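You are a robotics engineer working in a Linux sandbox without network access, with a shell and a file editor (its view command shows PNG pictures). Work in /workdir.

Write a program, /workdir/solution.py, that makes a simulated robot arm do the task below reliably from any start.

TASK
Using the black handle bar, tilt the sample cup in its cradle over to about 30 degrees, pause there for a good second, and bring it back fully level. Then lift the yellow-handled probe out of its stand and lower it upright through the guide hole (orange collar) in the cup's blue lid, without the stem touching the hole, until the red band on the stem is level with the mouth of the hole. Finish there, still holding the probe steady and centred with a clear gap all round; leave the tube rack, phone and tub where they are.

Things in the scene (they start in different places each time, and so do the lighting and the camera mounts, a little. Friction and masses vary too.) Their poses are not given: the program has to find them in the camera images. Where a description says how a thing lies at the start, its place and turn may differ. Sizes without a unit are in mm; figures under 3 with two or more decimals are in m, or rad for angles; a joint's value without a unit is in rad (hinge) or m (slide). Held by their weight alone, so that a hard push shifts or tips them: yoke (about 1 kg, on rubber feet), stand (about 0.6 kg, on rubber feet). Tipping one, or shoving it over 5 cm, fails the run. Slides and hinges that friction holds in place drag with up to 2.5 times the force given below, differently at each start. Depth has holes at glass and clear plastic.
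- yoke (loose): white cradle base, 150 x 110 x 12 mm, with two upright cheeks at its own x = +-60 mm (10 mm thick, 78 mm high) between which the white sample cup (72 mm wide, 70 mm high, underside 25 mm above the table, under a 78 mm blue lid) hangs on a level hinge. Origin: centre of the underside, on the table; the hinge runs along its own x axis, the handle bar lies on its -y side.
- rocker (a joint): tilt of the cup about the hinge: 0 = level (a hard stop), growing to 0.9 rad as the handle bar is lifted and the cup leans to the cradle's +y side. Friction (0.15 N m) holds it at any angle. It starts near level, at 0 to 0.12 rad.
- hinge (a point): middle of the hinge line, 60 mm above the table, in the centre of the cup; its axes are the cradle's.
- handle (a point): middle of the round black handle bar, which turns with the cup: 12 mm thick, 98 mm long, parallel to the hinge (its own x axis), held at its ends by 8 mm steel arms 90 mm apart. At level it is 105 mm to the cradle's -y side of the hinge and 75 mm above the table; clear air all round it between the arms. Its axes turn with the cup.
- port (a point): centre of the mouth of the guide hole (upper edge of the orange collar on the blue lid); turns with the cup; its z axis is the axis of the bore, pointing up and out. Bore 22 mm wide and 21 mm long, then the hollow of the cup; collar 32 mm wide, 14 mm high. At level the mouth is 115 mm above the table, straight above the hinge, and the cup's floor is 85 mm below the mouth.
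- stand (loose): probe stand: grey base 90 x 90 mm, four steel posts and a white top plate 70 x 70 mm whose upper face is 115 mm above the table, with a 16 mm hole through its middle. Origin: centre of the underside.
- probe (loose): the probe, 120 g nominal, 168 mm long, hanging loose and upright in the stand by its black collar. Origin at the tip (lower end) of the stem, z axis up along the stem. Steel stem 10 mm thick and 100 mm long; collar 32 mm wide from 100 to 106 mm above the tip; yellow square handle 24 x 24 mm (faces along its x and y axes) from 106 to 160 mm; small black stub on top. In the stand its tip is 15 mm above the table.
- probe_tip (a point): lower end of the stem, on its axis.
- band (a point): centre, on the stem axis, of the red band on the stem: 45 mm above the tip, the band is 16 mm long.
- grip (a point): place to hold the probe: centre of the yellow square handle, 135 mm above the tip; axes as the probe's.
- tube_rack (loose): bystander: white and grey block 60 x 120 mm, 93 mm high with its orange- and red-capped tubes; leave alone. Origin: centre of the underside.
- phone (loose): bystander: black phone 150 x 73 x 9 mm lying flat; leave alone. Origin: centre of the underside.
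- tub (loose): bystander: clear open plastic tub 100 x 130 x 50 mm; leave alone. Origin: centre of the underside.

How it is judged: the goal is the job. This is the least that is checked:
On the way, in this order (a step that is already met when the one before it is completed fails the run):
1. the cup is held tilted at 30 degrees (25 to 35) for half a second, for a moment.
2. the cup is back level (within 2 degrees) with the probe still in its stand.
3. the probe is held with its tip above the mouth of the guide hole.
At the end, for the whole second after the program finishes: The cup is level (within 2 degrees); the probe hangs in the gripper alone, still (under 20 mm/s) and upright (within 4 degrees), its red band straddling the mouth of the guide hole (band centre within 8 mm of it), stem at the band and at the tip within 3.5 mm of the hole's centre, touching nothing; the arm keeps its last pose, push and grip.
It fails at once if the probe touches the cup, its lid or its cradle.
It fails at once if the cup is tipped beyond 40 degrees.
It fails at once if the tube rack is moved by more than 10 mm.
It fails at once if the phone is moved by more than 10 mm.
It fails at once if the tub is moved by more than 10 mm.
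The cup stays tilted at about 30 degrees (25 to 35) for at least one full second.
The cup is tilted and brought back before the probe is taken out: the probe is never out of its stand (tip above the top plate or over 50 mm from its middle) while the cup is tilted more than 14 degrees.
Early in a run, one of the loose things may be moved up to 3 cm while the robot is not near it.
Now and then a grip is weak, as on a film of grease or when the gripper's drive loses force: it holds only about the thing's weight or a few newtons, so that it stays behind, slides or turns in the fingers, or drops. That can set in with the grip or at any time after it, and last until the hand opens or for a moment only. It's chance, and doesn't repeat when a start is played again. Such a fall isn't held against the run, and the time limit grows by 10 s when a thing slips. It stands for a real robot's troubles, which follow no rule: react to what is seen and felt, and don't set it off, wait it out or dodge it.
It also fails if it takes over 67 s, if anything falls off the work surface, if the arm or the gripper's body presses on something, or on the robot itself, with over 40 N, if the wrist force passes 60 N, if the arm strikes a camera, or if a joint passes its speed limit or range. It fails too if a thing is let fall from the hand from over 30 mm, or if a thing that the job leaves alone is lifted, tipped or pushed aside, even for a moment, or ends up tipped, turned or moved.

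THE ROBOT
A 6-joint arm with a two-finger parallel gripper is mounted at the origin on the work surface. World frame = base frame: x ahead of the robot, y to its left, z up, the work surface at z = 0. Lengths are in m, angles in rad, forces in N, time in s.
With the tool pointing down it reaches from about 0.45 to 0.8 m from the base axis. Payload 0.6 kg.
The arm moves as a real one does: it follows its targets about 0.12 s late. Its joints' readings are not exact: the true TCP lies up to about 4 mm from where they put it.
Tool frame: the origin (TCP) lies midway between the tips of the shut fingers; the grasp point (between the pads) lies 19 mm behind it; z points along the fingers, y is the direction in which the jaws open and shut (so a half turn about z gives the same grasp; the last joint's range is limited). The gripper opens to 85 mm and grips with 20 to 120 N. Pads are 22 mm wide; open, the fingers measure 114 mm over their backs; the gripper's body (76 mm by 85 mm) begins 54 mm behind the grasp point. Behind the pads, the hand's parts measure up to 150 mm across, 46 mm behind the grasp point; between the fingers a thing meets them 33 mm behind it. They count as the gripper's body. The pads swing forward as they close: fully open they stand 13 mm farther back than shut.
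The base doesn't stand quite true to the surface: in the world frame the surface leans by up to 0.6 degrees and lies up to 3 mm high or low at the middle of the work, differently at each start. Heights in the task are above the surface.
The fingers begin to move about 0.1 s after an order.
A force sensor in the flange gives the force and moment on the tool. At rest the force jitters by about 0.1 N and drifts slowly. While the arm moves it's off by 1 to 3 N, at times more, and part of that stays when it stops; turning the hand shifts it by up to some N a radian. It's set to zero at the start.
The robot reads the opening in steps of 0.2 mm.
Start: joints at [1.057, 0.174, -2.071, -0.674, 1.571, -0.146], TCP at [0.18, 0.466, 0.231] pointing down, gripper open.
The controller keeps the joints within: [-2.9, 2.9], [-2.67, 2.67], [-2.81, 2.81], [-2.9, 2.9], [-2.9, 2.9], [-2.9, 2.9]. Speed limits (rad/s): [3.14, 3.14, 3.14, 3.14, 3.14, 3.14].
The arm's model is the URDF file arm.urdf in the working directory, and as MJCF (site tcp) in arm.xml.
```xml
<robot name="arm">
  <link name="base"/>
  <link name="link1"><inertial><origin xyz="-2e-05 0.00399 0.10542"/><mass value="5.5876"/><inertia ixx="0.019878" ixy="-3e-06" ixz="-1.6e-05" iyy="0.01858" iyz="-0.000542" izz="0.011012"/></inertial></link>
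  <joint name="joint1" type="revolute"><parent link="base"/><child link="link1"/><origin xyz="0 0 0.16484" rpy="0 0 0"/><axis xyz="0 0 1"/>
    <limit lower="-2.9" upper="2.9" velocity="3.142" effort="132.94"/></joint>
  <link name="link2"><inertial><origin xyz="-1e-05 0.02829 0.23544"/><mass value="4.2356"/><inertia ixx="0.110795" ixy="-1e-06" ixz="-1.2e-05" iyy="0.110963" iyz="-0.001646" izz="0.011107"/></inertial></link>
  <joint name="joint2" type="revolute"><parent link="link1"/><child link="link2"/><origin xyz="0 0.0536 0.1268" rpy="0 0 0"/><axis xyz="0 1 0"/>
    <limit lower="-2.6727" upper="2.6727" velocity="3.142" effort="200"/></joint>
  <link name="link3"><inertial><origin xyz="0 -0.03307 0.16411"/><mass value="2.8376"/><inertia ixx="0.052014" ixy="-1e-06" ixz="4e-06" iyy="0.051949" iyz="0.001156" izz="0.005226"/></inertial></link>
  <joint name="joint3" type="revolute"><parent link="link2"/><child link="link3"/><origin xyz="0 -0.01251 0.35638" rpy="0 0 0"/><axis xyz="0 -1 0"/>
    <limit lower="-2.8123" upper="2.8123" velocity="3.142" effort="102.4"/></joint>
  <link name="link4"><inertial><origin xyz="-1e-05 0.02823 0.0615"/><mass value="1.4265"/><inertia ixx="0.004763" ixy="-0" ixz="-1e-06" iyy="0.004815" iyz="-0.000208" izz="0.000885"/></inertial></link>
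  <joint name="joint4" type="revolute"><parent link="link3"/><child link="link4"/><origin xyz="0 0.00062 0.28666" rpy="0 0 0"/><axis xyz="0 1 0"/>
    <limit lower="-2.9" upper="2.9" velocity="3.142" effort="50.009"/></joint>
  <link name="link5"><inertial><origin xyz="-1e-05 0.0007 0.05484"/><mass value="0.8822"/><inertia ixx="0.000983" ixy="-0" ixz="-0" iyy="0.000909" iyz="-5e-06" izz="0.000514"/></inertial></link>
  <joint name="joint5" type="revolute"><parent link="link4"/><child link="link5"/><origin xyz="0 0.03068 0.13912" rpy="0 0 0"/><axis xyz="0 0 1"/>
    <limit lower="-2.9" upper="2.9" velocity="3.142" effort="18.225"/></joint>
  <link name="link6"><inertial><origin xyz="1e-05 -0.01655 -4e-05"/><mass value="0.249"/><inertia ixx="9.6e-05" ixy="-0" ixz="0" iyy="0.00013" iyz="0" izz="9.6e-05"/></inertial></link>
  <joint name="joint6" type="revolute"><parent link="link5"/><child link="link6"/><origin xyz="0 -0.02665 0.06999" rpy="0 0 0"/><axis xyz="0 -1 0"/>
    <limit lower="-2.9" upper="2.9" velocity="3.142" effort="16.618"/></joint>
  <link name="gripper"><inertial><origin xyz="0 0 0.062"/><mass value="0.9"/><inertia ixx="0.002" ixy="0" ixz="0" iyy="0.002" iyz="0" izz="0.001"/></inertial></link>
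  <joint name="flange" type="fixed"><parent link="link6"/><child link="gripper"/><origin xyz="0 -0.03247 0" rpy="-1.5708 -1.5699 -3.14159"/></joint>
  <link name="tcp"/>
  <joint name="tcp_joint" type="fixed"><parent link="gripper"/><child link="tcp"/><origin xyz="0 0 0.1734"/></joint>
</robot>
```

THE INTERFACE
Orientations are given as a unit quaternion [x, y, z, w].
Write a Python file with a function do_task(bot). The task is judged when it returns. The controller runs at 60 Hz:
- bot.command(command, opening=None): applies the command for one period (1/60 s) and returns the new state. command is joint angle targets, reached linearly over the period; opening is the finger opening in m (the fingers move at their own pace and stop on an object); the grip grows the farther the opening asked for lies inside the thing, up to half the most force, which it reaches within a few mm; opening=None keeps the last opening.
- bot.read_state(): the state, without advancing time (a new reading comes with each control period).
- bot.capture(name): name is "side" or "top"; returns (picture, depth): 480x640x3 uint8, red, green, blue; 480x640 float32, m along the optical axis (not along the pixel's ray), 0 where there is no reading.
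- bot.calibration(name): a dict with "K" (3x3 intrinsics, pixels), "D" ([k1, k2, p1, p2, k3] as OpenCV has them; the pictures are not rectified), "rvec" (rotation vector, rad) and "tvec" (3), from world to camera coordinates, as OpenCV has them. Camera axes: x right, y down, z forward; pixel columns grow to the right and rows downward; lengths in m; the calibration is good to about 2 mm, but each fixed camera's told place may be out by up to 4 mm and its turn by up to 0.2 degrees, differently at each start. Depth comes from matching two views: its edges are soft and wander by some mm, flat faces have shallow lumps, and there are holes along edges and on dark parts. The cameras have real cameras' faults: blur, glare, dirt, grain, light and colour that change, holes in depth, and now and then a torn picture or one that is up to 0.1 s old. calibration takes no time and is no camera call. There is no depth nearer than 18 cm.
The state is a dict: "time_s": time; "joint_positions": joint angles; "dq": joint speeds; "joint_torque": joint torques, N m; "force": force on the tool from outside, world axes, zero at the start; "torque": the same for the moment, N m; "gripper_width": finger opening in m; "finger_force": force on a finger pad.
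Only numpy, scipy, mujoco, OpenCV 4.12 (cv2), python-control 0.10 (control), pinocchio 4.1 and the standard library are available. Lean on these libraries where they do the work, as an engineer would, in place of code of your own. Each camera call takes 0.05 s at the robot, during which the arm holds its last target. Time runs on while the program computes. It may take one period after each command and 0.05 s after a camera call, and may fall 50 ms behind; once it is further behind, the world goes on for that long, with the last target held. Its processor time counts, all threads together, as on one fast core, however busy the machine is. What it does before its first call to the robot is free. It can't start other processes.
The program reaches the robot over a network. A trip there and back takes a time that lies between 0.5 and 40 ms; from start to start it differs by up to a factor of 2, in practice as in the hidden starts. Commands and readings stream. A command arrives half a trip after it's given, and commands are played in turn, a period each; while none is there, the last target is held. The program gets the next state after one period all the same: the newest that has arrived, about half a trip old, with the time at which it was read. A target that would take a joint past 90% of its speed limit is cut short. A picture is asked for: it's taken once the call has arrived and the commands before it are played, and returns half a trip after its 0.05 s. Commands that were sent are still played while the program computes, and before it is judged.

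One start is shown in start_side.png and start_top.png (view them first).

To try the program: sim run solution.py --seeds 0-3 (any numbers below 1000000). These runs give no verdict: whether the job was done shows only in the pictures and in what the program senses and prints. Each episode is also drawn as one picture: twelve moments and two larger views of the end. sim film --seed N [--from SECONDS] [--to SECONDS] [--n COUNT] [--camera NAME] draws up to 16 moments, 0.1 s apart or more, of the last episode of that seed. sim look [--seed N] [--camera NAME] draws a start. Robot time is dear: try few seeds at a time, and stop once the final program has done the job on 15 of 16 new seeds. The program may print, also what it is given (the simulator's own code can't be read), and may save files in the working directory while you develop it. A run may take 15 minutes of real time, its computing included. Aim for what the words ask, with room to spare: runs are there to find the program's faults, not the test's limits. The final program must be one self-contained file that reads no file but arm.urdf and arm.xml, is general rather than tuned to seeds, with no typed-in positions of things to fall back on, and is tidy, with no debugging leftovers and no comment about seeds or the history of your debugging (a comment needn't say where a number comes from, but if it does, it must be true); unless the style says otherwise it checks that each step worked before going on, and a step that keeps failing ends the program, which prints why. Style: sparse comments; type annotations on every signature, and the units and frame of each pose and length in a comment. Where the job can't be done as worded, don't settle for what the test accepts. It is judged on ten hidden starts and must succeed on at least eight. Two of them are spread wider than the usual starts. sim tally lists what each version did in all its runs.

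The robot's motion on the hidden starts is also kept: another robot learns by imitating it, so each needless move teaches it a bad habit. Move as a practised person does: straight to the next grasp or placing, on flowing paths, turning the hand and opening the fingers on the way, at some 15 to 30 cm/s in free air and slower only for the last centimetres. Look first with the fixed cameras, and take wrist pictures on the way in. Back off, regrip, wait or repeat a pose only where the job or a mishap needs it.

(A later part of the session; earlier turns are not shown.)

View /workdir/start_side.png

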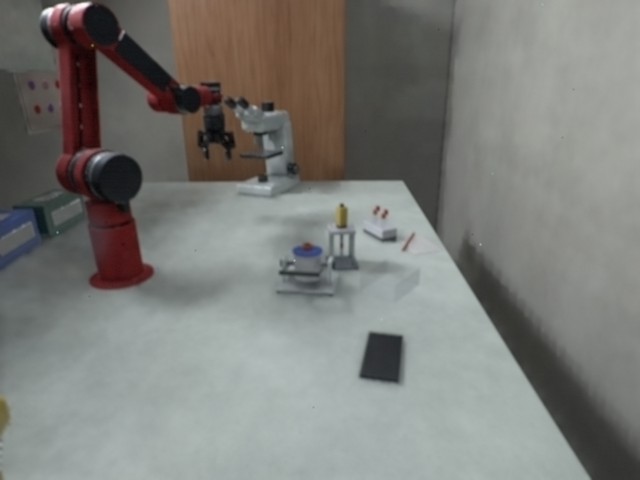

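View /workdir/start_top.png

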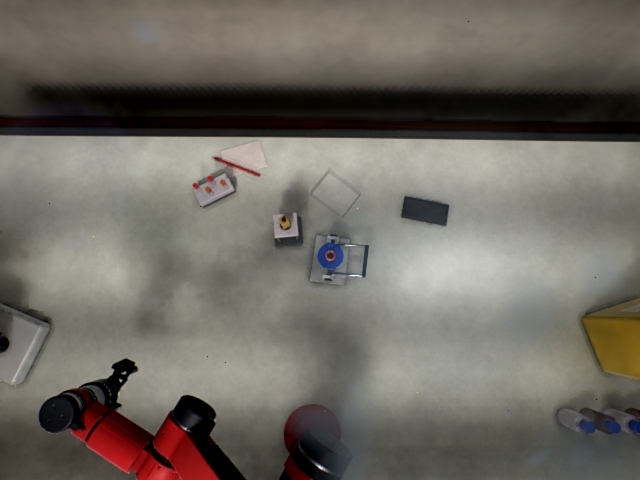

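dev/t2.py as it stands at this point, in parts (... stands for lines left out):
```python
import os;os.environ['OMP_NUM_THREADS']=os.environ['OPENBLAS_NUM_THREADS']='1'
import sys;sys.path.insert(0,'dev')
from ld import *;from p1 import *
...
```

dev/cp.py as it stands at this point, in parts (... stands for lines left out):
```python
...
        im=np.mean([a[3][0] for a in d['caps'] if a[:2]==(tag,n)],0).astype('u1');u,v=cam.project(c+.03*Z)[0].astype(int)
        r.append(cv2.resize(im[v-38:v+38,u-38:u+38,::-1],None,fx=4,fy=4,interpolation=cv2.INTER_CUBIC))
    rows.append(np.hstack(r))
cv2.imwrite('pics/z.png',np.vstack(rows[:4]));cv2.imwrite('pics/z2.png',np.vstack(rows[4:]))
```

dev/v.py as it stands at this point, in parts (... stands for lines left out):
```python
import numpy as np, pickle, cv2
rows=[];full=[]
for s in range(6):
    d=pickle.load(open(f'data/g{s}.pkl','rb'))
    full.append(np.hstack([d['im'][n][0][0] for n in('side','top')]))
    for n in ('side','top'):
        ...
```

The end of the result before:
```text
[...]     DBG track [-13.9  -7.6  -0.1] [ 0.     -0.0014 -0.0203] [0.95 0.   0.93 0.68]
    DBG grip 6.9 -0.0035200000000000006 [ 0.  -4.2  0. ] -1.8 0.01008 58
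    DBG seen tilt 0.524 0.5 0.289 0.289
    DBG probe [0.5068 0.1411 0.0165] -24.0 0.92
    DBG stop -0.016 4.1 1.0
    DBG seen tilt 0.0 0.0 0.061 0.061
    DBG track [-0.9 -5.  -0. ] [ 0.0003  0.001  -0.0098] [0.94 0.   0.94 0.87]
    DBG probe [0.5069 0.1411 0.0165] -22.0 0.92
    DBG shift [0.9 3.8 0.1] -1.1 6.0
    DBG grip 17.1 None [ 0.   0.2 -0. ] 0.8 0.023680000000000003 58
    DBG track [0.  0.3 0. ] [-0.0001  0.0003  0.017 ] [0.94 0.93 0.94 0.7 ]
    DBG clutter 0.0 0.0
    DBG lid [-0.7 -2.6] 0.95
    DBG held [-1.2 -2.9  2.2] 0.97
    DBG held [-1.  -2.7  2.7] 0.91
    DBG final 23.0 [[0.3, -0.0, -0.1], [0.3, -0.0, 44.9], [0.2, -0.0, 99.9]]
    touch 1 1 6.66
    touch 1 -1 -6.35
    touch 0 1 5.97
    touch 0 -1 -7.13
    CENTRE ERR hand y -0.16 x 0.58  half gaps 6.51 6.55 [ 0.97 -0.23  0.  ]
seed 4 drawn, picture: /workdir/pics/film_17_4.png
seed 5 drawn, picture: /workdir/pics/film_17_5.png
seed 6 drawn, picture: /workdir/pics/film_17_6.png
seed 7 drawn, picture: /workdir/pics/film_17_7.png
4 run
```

```bash
cd /workdir; cat > dev/rp.py <<'E'
import os;os.environ['OMP_NUM_THREADS']=os.environ['OPENBLAS_NUM_THREADS']='1'
import sys;sys.path[:0]=['/workdir/dev','/workdir'];sys.dont_write_bytecode=True
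from ld import *;from solution import *
class B:
    def read_state(s):return dict(joint_positions=np.zeros(6),gripper_width=0)
ARM=Arm(B())
def looks(s):
    d=load(s);out=[]
    for k,N in d['notes'].items():
        C=[c for c in d['caps'] if c[0]==k]
        if not C:continue
        n=C[0][1];cam=Camera(n,d['cal'][n],N[n]['blur']);cam.pose=Pose(**N[n]['pose']);st=C[-1][2];h=ARM.forward(st['joint_positions'])
        v=View(cam,[c[3] for c in C],h,st['gripper_width']);v.t=st['time_s'];v.h=h;v.n=len(C)
        v.cup=N['cup'] and Cup(Pose(**N['cup']['hinge']),N['cup']['tilt']);v.probe=N['probe'] and Pose(**N['probe']);v.table=N['table'] and Pose(**N['table']);out.append(v)
    return out
def show(view,items,c,h=38,z=4,txt=''):
    u,v=view.camera.project(c)[0].astype(int);w=np.s_[v-h:v+h,u-h:u+h]
    im=cv2.resize(np.clip(view.rgb[w][...,::-1]*190,0,255).astype('u1'),None,fx=z,fy=z,interpolation=cv2.INTER_CUBIC)
    cv2.drawContours(im,cv2.findContours(cv2.resize(view.hidden[w],None,fx=z,fy=z,interpolation=0),0,1)[0],-1,(255,0,255),1)
    for parts,pose in items:
        for p in parts:
            px=(view.camera.project(pose.at(p))-(u-h,v-h)+.5)*z-.5
            cv2.polylines(im,[cv2.convexHull((px*16).astype('i4'))],True,(0,255,0),1,cv2.LINE_AA,4)
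    cv2.putText(im,f'{view.t:.1f} {txt}',(3,14),0,.5,(0,0,255));return im
def grid(rows,f):
    n=max(map(len,rows));cv2.imwrite(f,np.vstack([np.hstack(r+[r[0]*0]*(n-len(r))) for r in rows]))
E
cat > dev/t3.py <<'E'
from rp import *
rows=[]
for s in sys.argv[1:]:
    L=looks(s);L[1].cup=L[2].cup;L[1].camera=L[3].camera
    rows.append([show(v,[(BAR_PARTS+LID_PARTS[:1],v.cup.pose())],v.cup.pose().at(BAR*.6+.02*Z),z=5) for v in [L[2]]+[v for v in L if v.camera.name=='side'][:5]])
grid(rows,'pics/z.png')
E
python dev/t3.py 4 5 6 7; python dev/pl.py 4 4 18.5
```

View /workdir/pics/z.png

View /workdir/pics/pl4.png

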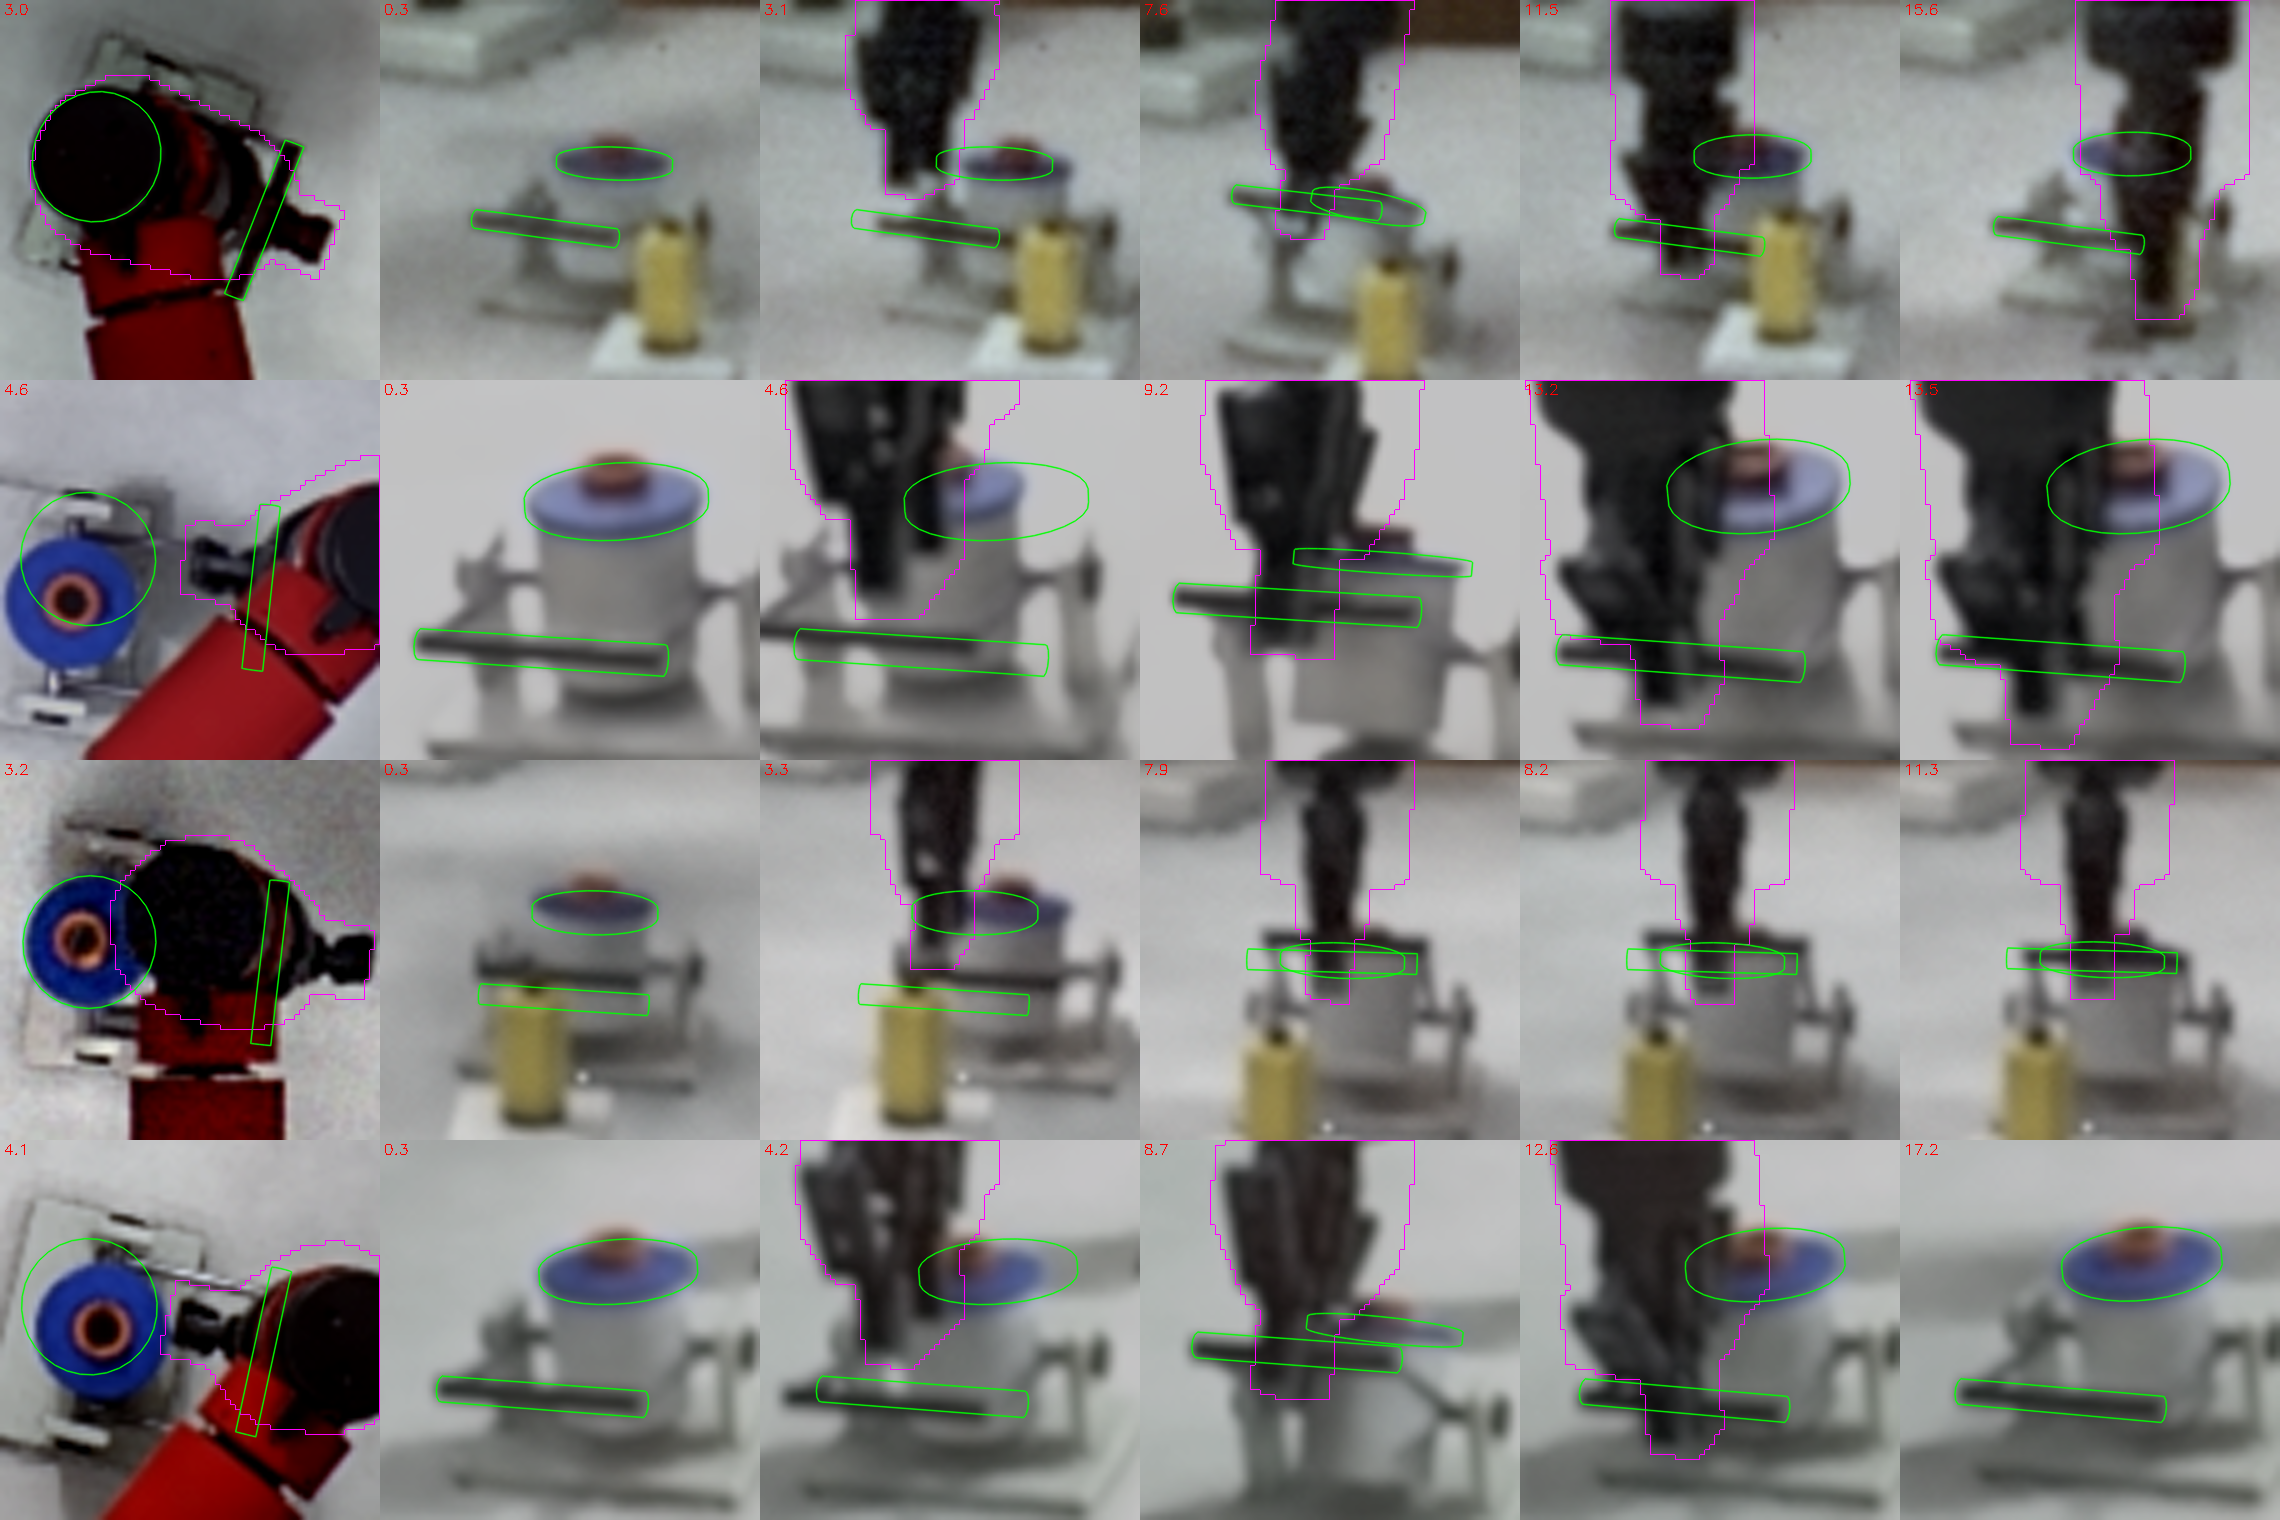

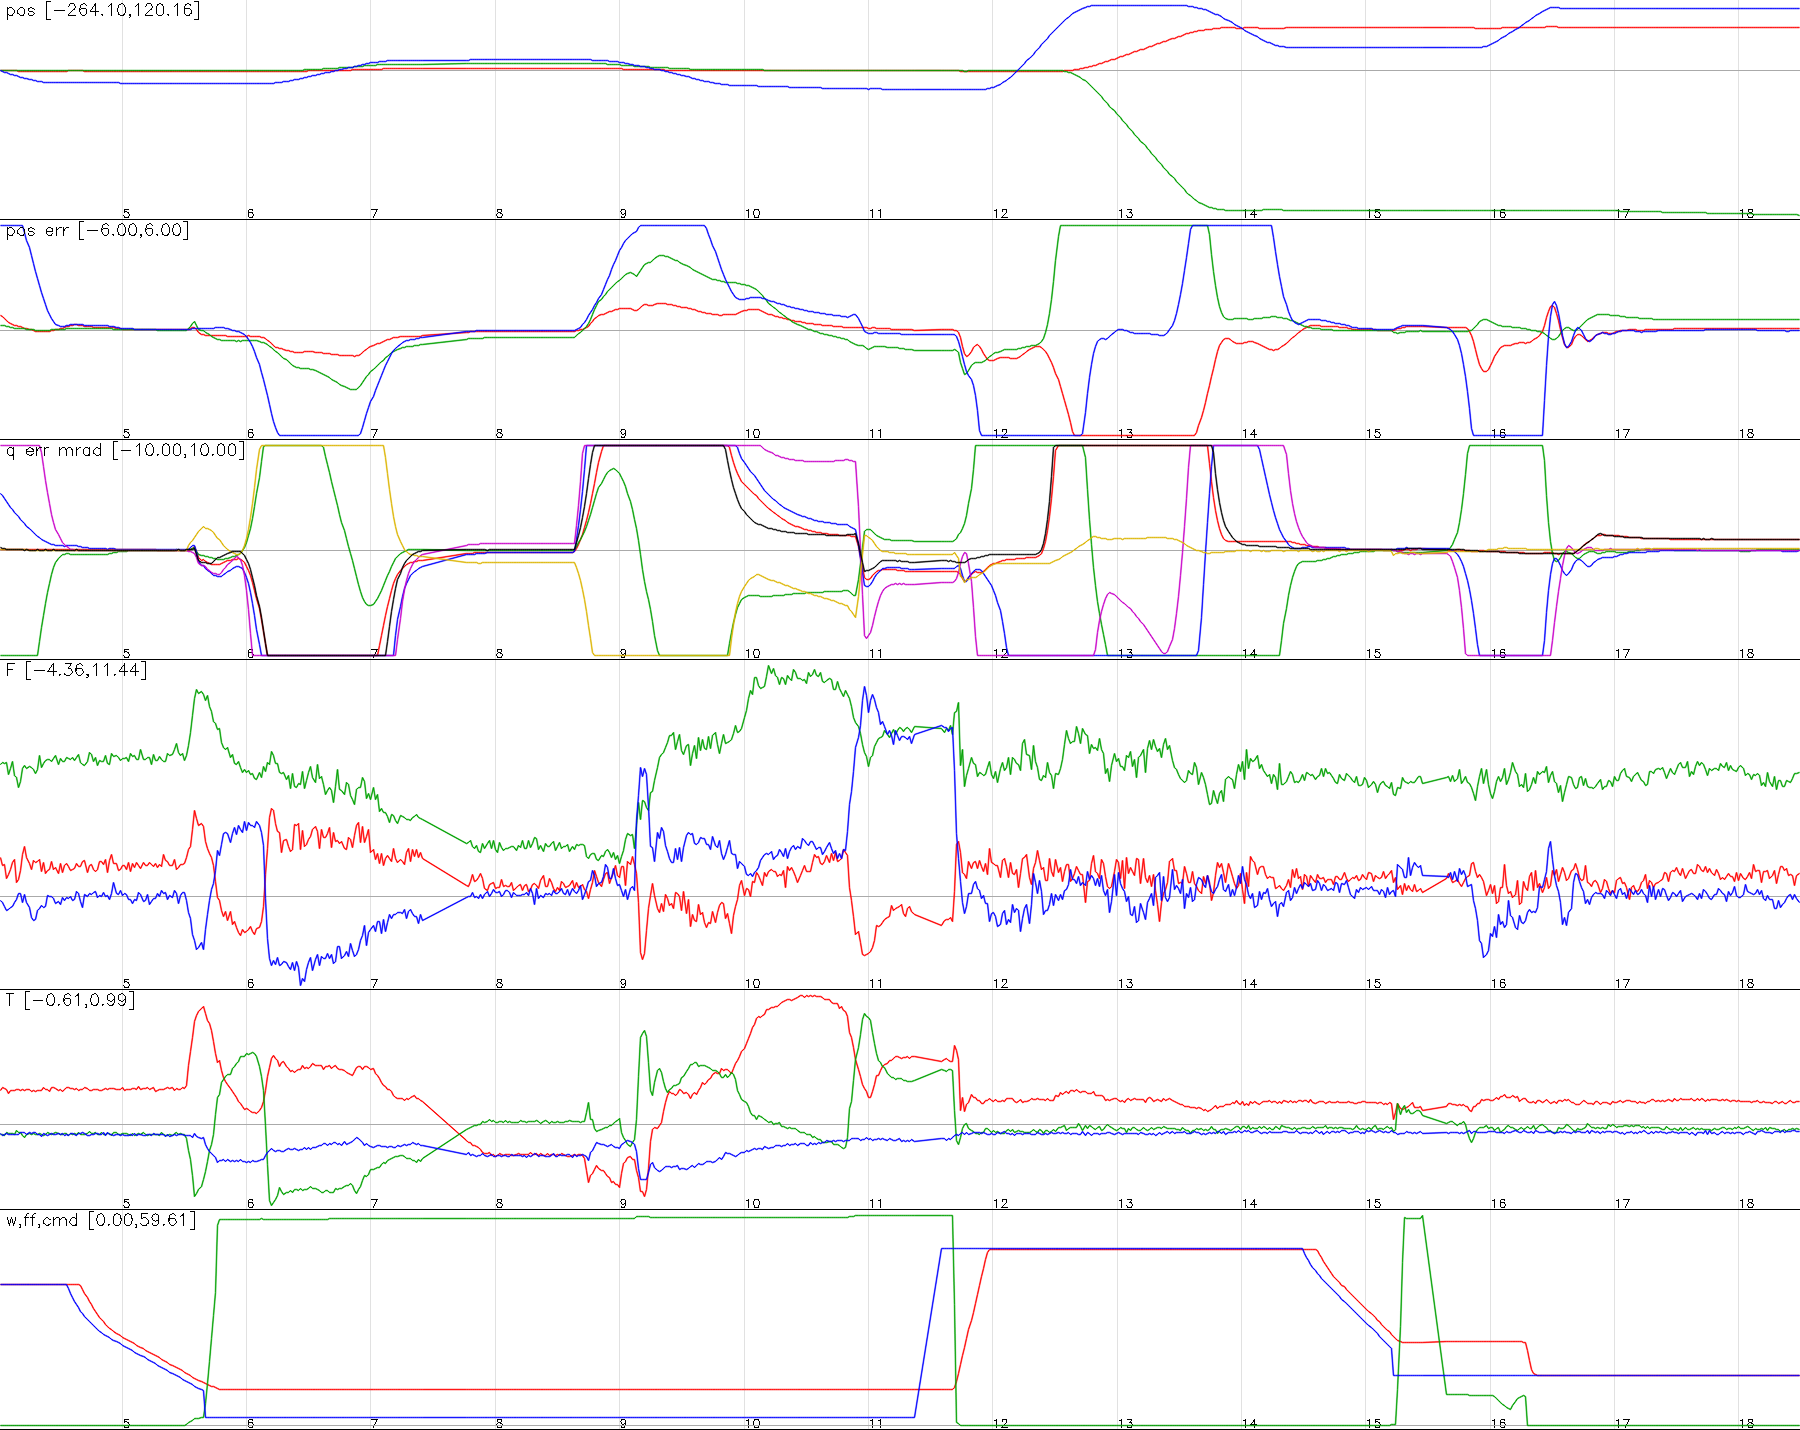

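```bash
cd /workdir; cat > dev/e1.py <<'E'
s=open('solution.py').read()
def rep(a,b):
    global s
    assert s.count(a)==1,(s.count(a),a)
    s=s.replace(a,b)
def span(a,b,new):
    global s
    i=s.index(a);j=s.index(b,i);s=s[:i]+new+s[j:]
span("        self.hidden = np.zeros","    def points(",'''        self.brightest = cv2.max(self.grey, self.rgb[..., 2])  # only black things are dark in this
        self.hidden = np.zeros(self.depth.shape, np.uint8)
        self.hide([box(0.011, opening / 2 + 0.010, 0.019, -0.020), prism(0.042, -0.054, -0.220),
                   np.vstack([box(0.018, opening / 2 + 0.015, -0.020), box(0.018, 0.065, -0.050, -0.080)])], hand)

    def hide(self, parts: Sequence[Array], pose: Pose) -> None:
        """Ignore the pixels behind these parts (own frame, m) of a thing at pose (world, m)."""
        for part in parts:
            outline = np.round(self.camera.project(pose.at(part))).astype(np.int32)
            cv2.fillConvexPoly(self.hidden, cv2.convexHull(outline), 1)

''')
rep("nearest - 0.09)","nearest - 0.09)\n        in_front &= self.camera.name == \"top\"  # depth edges from the side are too wide to mask with")
rep("# The hand holding the bar","STAND_PARTS = [box(0.013, 0.013, 0.100, 0.164), prism(0.042, 0.094, 0.100)]  # handle and top plate\n# The hand holding the bar")
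span("    left, middle, right = np.split","def shifted_pixels",'''    left, middle, right = np.split(sample(view.brightest, pixels), 3, axis=1)
    clear = sum(np.split(sample(view.hidden, pixels), 3, axis=1)) == 0
    sides = np.minimum(left, right)
    contrast = np.sum(clear * (sides - middle) / (sides + middle + 0.1), axis=1) / np.maximum(clear.sum(1), 5)
    return np.where(clear.sum(1) >= 3, contrast, np.nan)


''')
rep('''    """How much darker a line of world points (m) is than its sides, gap (m) away, for each world shift (m)."""
    aside = gap *''','''    """How much darker a bar along world points (m) is than its sides, per world shift (m); NaN if hidden."""
    aside = BAR_WIDTH *''')
rep("line: Array, gap: float, shifts","line: Array, shifts")
rep("bar_line(cup), 0.012, np.zeros","bar_line(cup), np.zeros")
rep("0.3 * ridge(side, bar_line(cup), 0.012, shifts)","0.3 * np.nan_to_num(ridge(side, bar_line(cup), shifts))")
span("    cups = [Cup(Pose(lid","def track_cup",'''    across = side.camera.across(lid)

    # Parameters: the lid's shift in x and y (m), yaw and tilt (rad), the side view's error across and up (m).
    def place(x: Sequence[float]) -> Cup:
        cup = Cup(Pose(np.zeros(3), table.R @ turn(Z, x[2])), x[3])
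        return cup.moved(lid + x[0] * X + x[1] * Y - cup.pose().at(LID))

    def from_side(x: Sequence[float]) -> Cup:
        return place(x).moved(x[4] * across + x[5] * Z)

    tilts = np.linspace(0.0, MAX_START_TILT, 13)
    yaw = max(np.radians(np.arange(0, 360, 3)),
              key=lambda yaw: np.nan_to_num(bar_contrast(top, place([0.0, 0.0, yaw, tilts.mean()]))))
    sightings = cup_sightings(top, place) + cup_sightings(side, from_side)
    x, _ = fit(sightings[:3], [0.01, 0.01, 0.1, 0.005, 0.01, 0.01], np.array([0, 0, yaw, tilts.mean(), 0, 0]), rounds=1)
    x[3] = max(tilts, key=lambda tilt: np.nan_to_num(bar_contrast(side, from_side([*x[:3], tilt, *x[4:]]))))
    print('DBG scan', x[3])
    x, (top_lid, top_bar, side_lid, side_bar) = fit(sightings, [0.01, 0.01, 0.1, 0.01, 0.01, 0.01], x, rounds=1)
    print('DBG cup', place(x).hinge.p.round(3), 'yaw', np.degrees(x[2]).round(), 'tilt', round(place(x).tilt, 3), x[4:].round(4), np.round((top_lid, top_bar, side_lid, side_bar), 2))
    if min(top_lid, side_lid) < 0.5 or max(top_bar, side_bar) < 0.3:
        raise Mishap("the cup does not look as described")
    x[3] = np.clip(x[3], 0.0, MAX_START_TILT) if side_bar > 0.2 else tilts.mean()
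    side.camera.pose = side.camera.pose.moved(-x[4] / 2 * across - x[5] * Z)
    top.camera.pose = top.camera.pose.moved(x[4] / 2 * across)
    return place(x).moved(x[4] / 2 * across)


''')
rep("PAUSE =","MAX_START_TILT = 0.12  # rad\nPAUSE =")
rep('''def track_cup(top: View, side: View, cup: Cup) -> Cup:
    """Find the cup again within a few cm of where it was, though the arm may hide much of it."""''','''def track_cup(top: View, side: View, cup: Cup) -> tuple[Cup, float]:
    """Find the partly hidden cup within a few cm of where it was; also returns how well the lid matches."""''')
span("        return Cup(guess.hinge.slid(*x[:3]), cup.tilt)","# ---------------------------------------------------------------- finding the probe",'''        return Cup(guess.hinge.slid(*x), cup.tilt)

    x, matches = fit(cup_sightings(top, place) + cup_sightings(side, place), [0.01, 0.01])
    print('DBG track', ((place(x).hinge.p - cup.hinge.p) * 1e3).round(1), x.round(4), np.round(matches, 2))
    return place(x), min((match for match in matches[::2] if match), default=max(matches))


def seen_tilt(side: View, cup: Cup) -> float:
    """The cup's believed tilt (rad), unless the bar is missing there and clearly shows at another."""
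    tilts = np.arange(0.0, 0.68, 0.01)
    contrast = np.array([bar_contrast(side, Cup(cup.hinge, tilt)) for tilt in tilts])
    believed = contrast[np.abs(tilts - max(cup.tilt, 0.0)) < 0.035]
    print('DBG seen tilt', round(cup.tilt, 3), tilts[np.nan_to_num(contrast).argmax()].round(2), believed.round(2), np.nan_to_num(contrast).max().round(3))
    if np.isnan(believed).all() or np.nanmax(contrast) < 1.4 * max(np.nanmax(believed), 0.04):
        return cup.tilt
    return float(tilts[np.nanargmax(contrast)])


''')
rep("def plain_backdrop",'''def find_lying_probe(top: View, table: Pose) -> Pose | None:
    """Pose (world, m; x axis down) of the probe lying on the table (world, m)."""
    for pixels, point in top.blobs(top.yellow()):
        if point[2] > 0.045:
            continue
        middle = Pose(top.camera.hit(pixels.mean(0), table, 0.016), table.R)  # of the handle, world, m
        lying = Pose(-GRIP[2] * X, turn(Y, np.pi / 2))
        whole = Sighting(top, STEM_PARTS[:2] + HEAD_PARTS, lambda x: middle.slid(*x) @ lying, 0.5)
        starts = [np.array([0.0, 0.0, yaw]) for yaw in np.radians(np.arange(0, 360, 6))]
        x, (match,) = fit([whole], [0.01, 0.01, 0.2], max(starts, key=lambda x: Patch(whole, x).match(x)))
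        print('DBG lying', middle.p.round(3), x.round(3), round(match, 2))
        if match > 0.5:
            return whole.place(x)
    return None


def plain_backdrop''')
span("def find_held_probe","# ---------------------------------------------------------------- the arm",'''def find_held_probe(side: View, expected: Pose) -> Pose:
    """The probe's pose near the expected one (world, m). Between flat pads it can only slide and swing."""
    def place(x: Array) -> Pose:
        swing = turn(Y, x[2])
        return expected @ Pose(GRIP - swing @ GRIP + x[0] * X - x[1] * Z, swing)

    stem = Sighting(side, STEM_PARTS, place, 1.0, striped=True)
    x, (match,) = fit([stem], [0.004, 0.01, 0.02])
    print('DBG held', (x * 1e3).round(1), round(match, 2))
    if match < 0.75 or has_slid(expected, place(x)):
        starts = [np.array([0.0, slide, swing]) for slide in np.arange(5) * 0.01 for swing in np.arange(-6, 7) * 0.04]
        other, (other_match,) = fit([stem], [0.01, 0.02, 0.2], max(starts, key=lambda x: Patch(stem, x).match(x)))
        print('DBG held wide', (other * 1e3).round(1), round(other_match, 2))
        if other_match > match + 0.02:
            x, match = other, other_match
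    if match < 0.3:
        raise Mishap("the side camera does not see the stem below the hand")
    return place(x)


def has_slid(expected: Pose, seen: Pose) -> bool:
    """Whether two poses of the probe (world, m) differ by more than sighting errors explain."""
    offset = expected.inverse() @ seen
    return bool(abs(offset.p[0]) > 0.005 or abs(offset.p[2]) > 0.008 or abs(offset.R[0, 2]) > 0.03)


def seen_sink(side: View, expected: Pose) -> float:
    """How far (m) the probe hangs below its expected pose (world, m)."""
    stem = Sighting(side, STEM_PARTS, lambda x: expected.moved(-x[0] * Z), 1.0, striped=True)
    sinks = np.arange(0.0, 0.037, 0.002)
    matches = np.array([Patch(stem, sink[None]).match(sink[None]) for sink in sinks])
    print('DBG sink', matches[::2].round(2))
    return float(sinks[matches.argmax()]) if matches.max() > max(matches[:3].max() + 0.05, 0.6) else 0.0


''')
rep('''    def tare(self)''','''    def travel(self, path: Sequence[Pose], obstacles: Array) -> float:
        """Joint travel (rad) through hand poses (world, m); infinite if out of reach or near obstacles (world, m)."""
        # Balls (centre, radius; m) round the fingers, knuckles and body in the hand frame, then the wrist joints.
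        balls = np.array([[0, 0.033, 0], [0, -0.033, 0], [0, 0.045, -0.05], [0, -0.045, -0.05], [0, 0, -0.09]])
        radii = np.array([0.012, 0.012, 0.028, 0.028, 0.05, 0.065, 0.055, 0.055])
        last, joints, total = self.goal, self.joints, 0.0
        for end in path:
            spin = Rotation.from_matrix(end.R @ last.R.T).as_rotvec()
            for share in np.linspace(0.1, 1.0, 10):
                hand = Pose(last.p + share * (end.p - last.p), turn(spin, share) @ last.R)
                previous, joints = joints, self.solve(hand, joints)
                missed = np.linalg.norm(self.forward(joints).p - hand.p) > 0.001
                singular = min(abs(np.sin(joints[2])), abs(np.sin(joints[4]))) < 0.3
                centres = np.vstack([hand.at(balls)] + [self.data.body(f"link{i}").xpos for i in (4, 5, 6)])
                gaps = centres[:, None] - obstacles
                gaps[..., 2] = np.maximum(gaps[..., 2], 0.0)
                blocked = np.any(np.linalg.norm(gaps, axis=2) < radii[:, None]) or np.any(centres[:, 2] < radii)
                if missed or singular or blocked or not self.in_range(joints):
                    return np.inf
                total += np.abs(joints - previous).sum()
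            last = end
        return total

    def in_range(self, joints: Array) -> bool:
        return bool(np.all(np.abs(joints) < self.model.jnt_range[:, 1] - 0.02))

    def tare(self)''')
rep("np.any(np.abs(joints) > self.model.jnt_range[:, 1] - 0.02) or","not self.in_range(joints) or")
span("            self.opening -= max(speed","            self.step(start.slid",'''            if centre is None:
                self.opening -= max(speed, 4 * (self.opening - width - 0.008)) / RATE
                if abs(self.side_push()) > 1.0:
                    centre = np.sign(self.side_push()) * max(self.state["gripper_width"] - width, 0.0) / 2
            else:
                self.opening -= speed / RATE
                offset += np.clip(centre - offset, -speed / RATE, speed / RATE)
''')
rep("pace -= 0.25","pace -= 0.125")
span("class Job:","    # The cup\n",'''class Job:
    HOVER = 0.035  # tip above the mouth while the stem is sighted, m

    table: Pose  # world, m
    cup: Cup
    probe: Pose  # where it rests or last rested, world, m
    seat: Pose  # where it hangs in its stand, world, m
    bar_grasp: Pose  # the hand in the cup frame, m
    grasp: Pose  # the hand in the probe frame, m
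    spin: Array  # the inserted probe's axes in the cup frame
    backdrop: View  # side view of what lies behind the space above the lid
    obstacles: Array  # tops of the things round a fallen probe, world, m

    def __init__(self, bot: Any) -> None:
        self.arm = Arm(bot)
        self.bot = bot
        self.top = Camera("top", bot.calibration("top"), (0.5, 1.4))
        self.side = Camera("side", bot.calibration("side"), (1.2, 2.5))

    def run(self) -> None:
        persist("finding the things", self.survey)
        persist("taking the handle bar", self.take_bar, self.back_off_bar)
        persist("tilting the cup", self.tilt_cup, self.regrip_bar)
        persist("levelling the cup", self.level_cup, self.regrip_bar)
        persist("placing the probe", self.place_probe, self.recover_probe)

    # Looking

    def look(self, camera: Camera, frames: int = 1) -> View:
        pictures = [self.bot.capture(camera.name) for _ in range(frames)]
        self.arm.state = self.bot.read_state()
        return View(camera, pictures, self.arm.hand(), self.arm.state["gripper_width"])

    def stand_in_front(self) -> bool:
        """Whether the side camera sees the probe's place nearer than the cup."""
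        eye = self.side.pose.p  # world, m
        return bool(np.linalg.norm(self.probe.p - eye) < np.linalg.norm(self.cup.hinge.p - eye))

    def look_at_cup(self, frames: int = 1) -> View:
        side = self.look(self.side, frames)
        if self.stand_in_front():
            side.hide(STAND_PARTS, self.probe)
        return side

    def survey(self) -> None:
        top, self.backdrop = self.look(self.top, 3), self.look(self.side, 3)
        self.table = find_table([top, self.backdrop])
        probe = find_standing_probe(top, self.table, PARKED_TIP_HEIGHT)
        if probe is None:
            raise Mishap("the probe is not in view")
        self.backdrop.hide(STAND_PARTS, probe)
        told = self.top.pose.p  # world, m
        self.cup = find_cup(top, self.backdrop, self.table)
        self.probe = probe.moved(self.top.pose.p - told)
        self.bar_grasp = min((BAR_GRASP, BAR_GRASP.slid(0.0, 0.0, np.pi)),
                             key=lambda grasp: abs(self.arm.solve(self.cup.pose() @ grasp, self.arm.joints)[5]))

    def locate_cup(self) -> tuple[Cup, View, View]:
        """The cup as now seen, with the top and side views; looks again if the two disagree."""
        for frames in (1, 3):
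            top, side = self.look(self.top, frames), self.look_at_cup(frames)
            cup, match = track_cup(top, side, self.cup)
            if match > 0.75:
                break
        if match < 0.3:
            raise Mishap("the cup is not where it was")
        return cup, top, side

''')
rep("track_cup(self.look(self.top), self.look(self.side), self.cup)","self.locate_cup()[0]")
rep("max(seen_tilt(self.look(self.side, 3), self.cup), 0.0)","max(seen_tilt(self.look_at_cup(3), self.cup), 0.0)")
rep("self.check_tilt(self.look(self.side, 3))","self.check_tilt(self.look_at_cup(3))")
rep("0.045 + 0.1 * start","0.035 + 0.1 * start")
rep('''                # The arm lags its target, which has therefore run past the stop.
                for _ in range(4):
                    self.turn_cup(self.cup.tilt + creep * 0.035)
''','')
span("        self.arm.relax(0.4)","        self.update_probe(top)",'''        # The arm lags its target, which has therefore run past the stop: ease off.
        for tick in range(24):
            rate = 0.15 if tick < 4 else 0.005 * max(self.arm.back_push() - 2.0, 0.0)  # rad/s
            self.turn_cup(self.cup.tilt + rate / RATE, slack=0.0)
        self.cup = Cup(self.cup.hinge, self.cup.tilt if self.cup.tilt > 0.1 else 0.0)
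        if self.cup.tilt:
            raise Mishap("the cup stuck before it was level")
        seen, top, side = self.locate_cup()
        self.check_tilt(side)
''')
rep('''tilt: float) -> None:
        """Turn the hand with the cup to tilt (rad) for one period, letting the hinge find its place."""''','''tilt: float, slack: float = 1.0) -> None:
        """Turn the hand with the cup to tilt (rad) for one period, yielding to side pushes beyond slack (N)."""''')
rep("give(slack=1.0)","give(slack)")
rep("self.probe = self.probe.moved(shift)","self.probe = self.seat = self.probe.moved(shift)")
span("    def place_probe","def do_task",'''    def place_probe(self) -> None:
        if not self.arm.holds(HANDLE_WIDTH):
            self.take_probe()
        self.carry_probe()
        self.insert_probe()

    def over_port(self, height: float) -> Pose:
        """The upright probe (world, m) with its tip height (m) above the mouth."""
        return self.cup.pose() @ Pose(PORT + height * Z, self.spin)

    def lifted(self, hand: Pose) -> Pose:
        """A hand pose (world, m) raised square to the table until the probe clears the stand and the lid."""
        clear = self.cup.pose().at(PORT + GRIP)[2] + self.HOVER + 0.005  # world z, m
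        return hand.moved(max(clear - hand.p[2], 0.0) * self.table.R[:, 2])

    def is_above(self, probe: Pose) -> bool:
        """Whether the hand is about on the axis of a probe pose (world, m)."""
        return bool(np.hypot(*probe.inverse().at(self.arm.goal.p)[:2]) < 0.006)

    def plan_upright_pick(self) -> list[tuple[Pose, float]]:
        """Legs (world, m; m/s) to the standing probe, which goes into the hole with the jaws set as on the bar."""
        self.grasp, self.spin = PROBE_GRASP, self.bar_grasp.R @ PROBE_GRASP.R.T
        self.probe = max((self.probe.slid(0.0, 0.0, k * np.pi / 2) for k in range(4)),
                         key=lambda probe: probe.R[:, 0] @ self.at_bar().R[:, 0])
        pick = self.probe @ self.grasp
        if self.is_above(self.probe):
            return [(pick, 0.08)]
        return [(self.arm.goal.raised_to(TRAVEL_HEIGHT), 0.25), (pick.moved(0.078 * Z), 0.27), (pick, 0.13)]

    def plan_slanted_pick(self) -> list[tuple[Pose, float]]:
        """Legs (world, m; m/s) to the lying probe, gripped at a slant so that the wrist can stand it up."""
        plans = []
        for slant, flip, spin in product(np.radians([45, 55, 65]), (0.0, np.pi), (0.0, np.pi)):
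            grasp = PROBE_GRASP @ Pose(np.zeros(3), turn(Y, slant)) @ Pose(-0.011 / np.sin(slant) * Z, turn(Z, flip))
            pick = self.probe @ grasp
            inserted = self.cup.pose() @ Pose(PORT - BAND, turn(Z, spin)) @ grasp
            path = [pick.raised_to(TRAVEL_HEIGHT), pick, self.lifted(pick), self.lifted(inserted), inserted]
            plans.append((self.arm.travel(path, self.obstacles), grasp, turn(Z, spin)))
        print('DBG plans', [round(p[0], 1) for p in plans])
        travel, self.grasp, self.spin = min(plans, key=lambda plan: plan[0])
        if np.isinf(travel):
            raise TaskError("the probe fell where the hand cannot safely take it")
        pick = self.probe @ self.grasp
        return [(pick.raised_to(TRAVEL_HEIGHT), 0.27), (pick.moved(0.03 * Z), 0.2), (pick, 0.05)]

    def take_probe(self) -> None:
        arm = self.arm
        legs = self.plan_upright_pick() if self.probe.R[2, 2] > 0.9 else self.plan_slanted_pick()
        arm.release(HANDLE_OPENING)
        if not arm.move(*legs, until=lambda: arm.back_push() > 14):
            raise Mishap("the hand met something on the way to the probe")
        arm.grip(HANDLE_WIDTH, 0.035)
        if self.is_above(self.seat):
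            self.seat = arm.goal @ self.grasp.inverse()
            self.recheck_cup()
        if not arm.holds(HANDLE_WIDTH):
            raise Mishap("no firm grip on the probe")

    def recheck_cup(self) -> View:
        """Look at the cup while the hand is away from it; returns the top view."""
        seen, top, side = self.locate_cup()
        dx, dy, _ = self.cup.hinge.inverse().at(seen.hinge.p)  # cradle frame, m
        # Along y, touch is truer than sight unless the cradle has plainly moved.
        self.cup = Cup(self.cup.hinge.slid(dx, dy if abs(dy) > 0.006 else 0.0), 0.0)
        if not self.stand_in_front():
            self.backdrop = side
        return top

    def move_probe(self, *legs: tuple[Pose, float]) -> None:
        """Pass through hand poses (world, m) at their speeds (m/s) for as long as the grip is firm."""
        if not self.arm.move(*legs, until=lambda: not self.arm.holds(HANDLE_WIDTH)):
            raise Mishap("the grip on the probe gave way")

    def sight_probe(self) -> bool:
        """Measure how the probe sits in the hand; returns whether it still sits as it did."""
        self.arm.hold(0.2)
        side = self.look(self.side, 5)
        if not self.arm.holds(HANDLE_WIDTH):
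            raise Mishap("the grip on the probe gave way")
        align_to_lid(side, self.cup)
        hand = self.arm.hand()
        expected = hand @ self.grasp.inverse()
        seen = find_held_probe(side, expected)
        self.grasp = seen.inverse() @ hand
        return not has_slid(expected, seen)

    def carry_probe(self) -> None:
        hover = self.over_port(self.HOVER)
        hover = hover.moved(plain_backdrop(self.backdrop, hover))
        self.move_probe((self.lifted(self.arm.goal), 0.15), (hover @ self.grasp, 0.22))
        if self.sight_probe():
            return
        self.move_probe((hover @ self.grasp, 0.06))
        if not self.sight_probe():
            self.park_probe()
            raise Mishap("the probe keeps sliding in the fingers")

    def insert_probe(self) -> None:
        goal = self.over_port(-BAND[2])
        self.move_probe((self.over_port(0.022) @ self.grasp, 0.08), (goal @ self.grasp, 0.06))
        self.arm.hold(0.25)
        side = self.look(self.side, 3)
        side.hide([prism(0.039, -0.035, LID[2] - 0.006)], self.cup.pose())
        if not self.arm.holds(HANDLE_WIDTH):
            raise Mishap("the grip on the probe gave way")
        sink = seen_sink(side, goal)
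        print('DBG final', round(self.arm.state['time_s'], 1))
        if sink:
            self.grasp = self.grasp.moved(sink * Z)
            self.park_probe()
            raise Mishap("the probe sank in the fingers")

    def park_probe(self) -> None:
        """Hang the probe back in its stand and let go, for a fresh grip."""
        arm = self.arm
        if abs(self.grasp.R[2, 2]) < 0.9:
            raise TaskError("the probe slipped again after it was picked up from the table")
        seated = self.seat @ self.grasp
        if not self.is_above(self.seat):
            up = max(self.grasp.p[2] - GRIP[2], 0.0) * Z  # world, m
            if not arm.move((self.lifted(arm.goal).moved(up), 0.08), (self.lifted(seated).moved(up), 0.15),
                            until=lambda: not arm.spans(HANDLE_WIDTH)):
                raise Mishap("the probe fell")
        arm.tare()
        arm.move((seated, 0.08), until=lambda: arm.back_push() > 6)
        if arm.goal.p[2] - seated.p[2] > 0.045:
            arm.move((self.lifted(arm.goal), 0.08))
            raise Mishap("the probe did not go back into its stand")
        self.probe = self.seat
        arm.release(HANDLE_OPENING)
        arm.hold(0.15)

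    def search_probe(self) -> None:
        """Swing the arm out of the top camera's way and find where the probe is."""
        arm = self.arm
        arm.release(HANDLE_OPENING)
        here, *things = (np.arctan2(p[1], p[0]) for p in (arm.goal.p, self.seat.p, self.cup.hinge.p))
        swing = min(min(things) - 0.5 - here, max(things) + 0.5 - here, key=abs)
        above = self.lifted(arm.goal)
        arm.move((above, 0.2), (Pose(np.zeros(3), turn(Z, swing)) @ above, 0.3))
        top = self.recheck_cup()
        points = top.points(np.argwhere(top.depth > 0)[::3, ::-1])[1]
        self.obstacles = points[in_reach(points) & (points[:, 2] > 0.045) & (points[:, 2] < 0.14)]
        probe = find_standing_probe(top, self.table, PARKED_TIP_HEIGHT)
        if probe and np.hypot(*(probe.p - self.cup.hinge.p)[:2]) < 0.03:
            probe = find_standing_probe(top, self.table, CUP_FLOOR_HEIGHT)
        elif probe:
            self.seat = probe
        probe = probe or find_lying_probe(top, self.table)
        if probe is None:
            raise Mishap("the probe is nowhere to be seen")
        self.probe = probe
        arm.tare()

    def recover_probe(self) -> None:
        arm = self.arm
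        arm.hold(0.15)
        if arm.holds(HANDLE_WIDTH):
            return
        if arm.spans(HANDLE_WIDTH):
            self.park_probe()
            return
        lift = self.seat.inverse().at(arm.goal.p)[2] - GRIP[2]  # m
        just_parked = arm.opening == HANDLE_OPENING and self.probe is self.seat
        stayed_behind = arm.opening < HANDLE_WIDTH and self.is_above(self.seat) and 0.01 < lift < 0.12
        if not (just_parked or stayed_behind):
            self.search_probe()


''')
rep("from typing","from itertools import product\nfrom typing")
open('solution.py','w').write(s)
E
python dev/e1.py; cat > dev/t4.py <<'E'
from rp import *
for s in sys.argv[1:]:
    print('==',s);L=looks(s);T=find_table(L[:2]);p=find_standing_probe(L[0],T,.015);L[1].hide(STAND_PARTS,p);find_cup(L[0],L[1],T)
    for v in L[4:]:
        if v.camera.name=='side':
            if v.h.p[2]<.145: v.hide(STAND_PARTS,p);seen_tilt(v,v.cup)
            elif .19<v.h.p[2]<.22:
                v.hide([prism(0.039, -0.035, LID[2] - 0.006)], v.cup.pose())
                for dz in(.002,.012,.025):print(seen_sink(v,(v.h@PROBE_GRASP.inverse()).moved(dz*Z)))
for s in range(6):
    d=pickle.load(open(f'data/g{s}.pkl','rb'));print('g',s)
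    L=[View(Camera(n,d['cal'][n],b),d['im'][n][:3],ARM.forward(d['s']['joint_positions']),.085) for n,b in(('top',(.5,1.4)),('side',(1.2,2.5)))]
    T=find_table(L[:2]);p=find_standing_probe(L[0],T,.015);L[1].hide(STAND_PARTS,p);find_cup(L[0],L[1],T)
E
python dev/t4.py 4 5 6 7
```

```text
== 4
DBG probe [ 0.5404 -0.0823  0.0159] -8.0 0.9
DBG scan 0.12
DBG cup [0.478 0.282 0.061] yaw 341.0 tilt 0.123 [-0.0002 -0.0004] [0.93 0.92 0.94 0.59]
DBG seen tilt 0.524 0.5 [ 0.11  0.11  0.1   0.07  0.04  0.01 -0.02] 0.109
DBG seen tilt 0.0 0.0 [ 0.24  0.17  0.09 -0.  ] 0.244
== 5
DBG probe [0.5733 0.0792 0.0163] -51.0 0.88
DBG scan 0.12
DBG cup [ 0.448 -0.257  0.058] yaw 350.0 tilt 0.114 [ 0.0003 -0.0006] [0.98 0.93 0.92 0.61]
DBG seen tilt 0.524 0.51 [0.25 0.31 0.35 0.35 0.29 0.21 0.12] 0.349
DBG seen tilt 0.0 0.0 [ 0.18  0.12  0.06 -0.01] 0.184
DBG seen tilt 0.0 0.0 [ 0.15  0.09  0.03 -0.03] 0.154
DBG seen tilt 0.0 0.67 [ 0.01 -0.06 -0.12 -0.18] 0.017
DBG seen tilt 0.0 0.0 [0.19 0.13 0.07 0.  ] 0.188
DBG seen tilt 0.0 0.0 [ 0.14  0.07  0.   -0.1 ] 0.14
DBG seen tilt 0.0 0.0 [0.2  0.15 0.08 0.01] 0.199
DBG seen tilt 0.0 0.0 [ 0.12  0.05 -0.02 -0.12] 0.121
== 6
DBG probe [ 0.4951 -0.1939  0.0157] -21.0 0.87
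DBG scan 0.12
DBG cup [0.491 0.179 0.061] yaw 355.0 tilt 0.108 [0.0034 0.0049] [0.95 0.94 0.92 0.82]
DBG seen tilt 0.524 0.63 [-0.26 -0.31 -0.32 -0.32 -0.3  -0.24 -0.17] 0.295
DBG seen tilt 0.524 0.63 [-0.25 -0.28 -0.28 -0.28 -0.26 -0.21 -0.16] 0.281
DBG seen tilt 0.524 0.55 [0.02 0.08 0.14 0.2  0.24 0.27 0.28] 0.276
DBG seen tilt 0.0 0.02 [0.31 0.33 0.34 0.33] 0.338
DBG sink [0.92 0.86 0.7  0.58 0.56 0.56 0.57 0.57 0.58 0.59]
0.0
DBG sink [0.8  0.89 0.93 0.91 0.78 0.61 0.55 0.56 0.56 0.58]
0.0
DBG sink [0.83 0.81 0.79 0.77 0.88 0.92 0.92 0.83 0.65 0.56]
0.022
== 7
DBG probe [0.507  0.141  0.0165] -23.0 0.92
DBG scan 0.08
DBG cup [ 0.409 -0.114  0.059] yaw 348.0 tilt 0.057 [-0.0004  0.002 ] [0.96 0.94 0.95 0.66]
DBG seen tilt 0.524 0.5 [ 0.29  0.31  0.29  0.23  0.14  0.06 -0.01] 0.305
DBG seen tilt 0.0 0.0 [ 0.06  0.02 -0.03 -0.08] 0.056
DBG sink [0.93 0.87 0.76 0.63 0.57 0.57 0.56 0.53 0.5  0.47]
0.0
DBG sink [0.86 0.88 0.93 0.91 0.82 0.69 0.58 0.56 0.57 0.55]
0.01
DBG sink [0.87 0.87 0.87 0.86 0.87 0.92 0.93 0.85 0.72 0.6 ]
0.022
g 0
DBG probe [ 0.5023 -0.2422  0.0141] 34.0 0.93
DBG scan 0.02
DBG cup [0.521 0.122 0.062] yaw 337.0 tilt 0.008 [-0.003   0.0007] [0.95 0.77 0.92 0.63]
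g 1
DBG probe [0.5019 0.1215 0.0145] -18.0 0.86
DBG scan 0.11
DBG cup [ 0.549 -0.15   0.059] yaw 21.0 tilt 0.089 [ 0.0037 -0.0042] [0.98 0.93 0.93 0.78]
g 2
DBG probe [ 0.4423 -0.0732  0.0132] -16.0 0.82
DBG scan 0.11
DBG cup [0.57  0.202 0.061] yaw 341.0 tilt 0.102 [-0.0028 -0.002 ] [0.96 0.65 0.84 0.66]
g 3
DBG probe [0.4373 0.063  0.0123] -28.0 0.93
DBG scan 0.1
DBG cup [ 0.571 -0.257  0.059] yaw 4.0 tilt 0.081 [ 0.0005 -0.0053] [0.94 0.92 0.94 0.6 ]
g 4
DBG probe [ 0.5404 -0.0824  0.0159] -8.0 0.9
DBG scan 0.12
DBG cup [0.478 0.282 0.062] yaw 341.0 tilt 0.127 [-0.0001 -0.0008] [0.94 0.92 0.94 0.58]
g 5
DBG probe [0.5732 0.0792 0.0163] -51.0 0.88
DBG scan 0.12
DBG cup [ 0.448 -0.257  0.058] yaw 350.0 tilt 0.114 [ 0.0003 -0.0007] [0.98 0.93 0.92 0.61]
```

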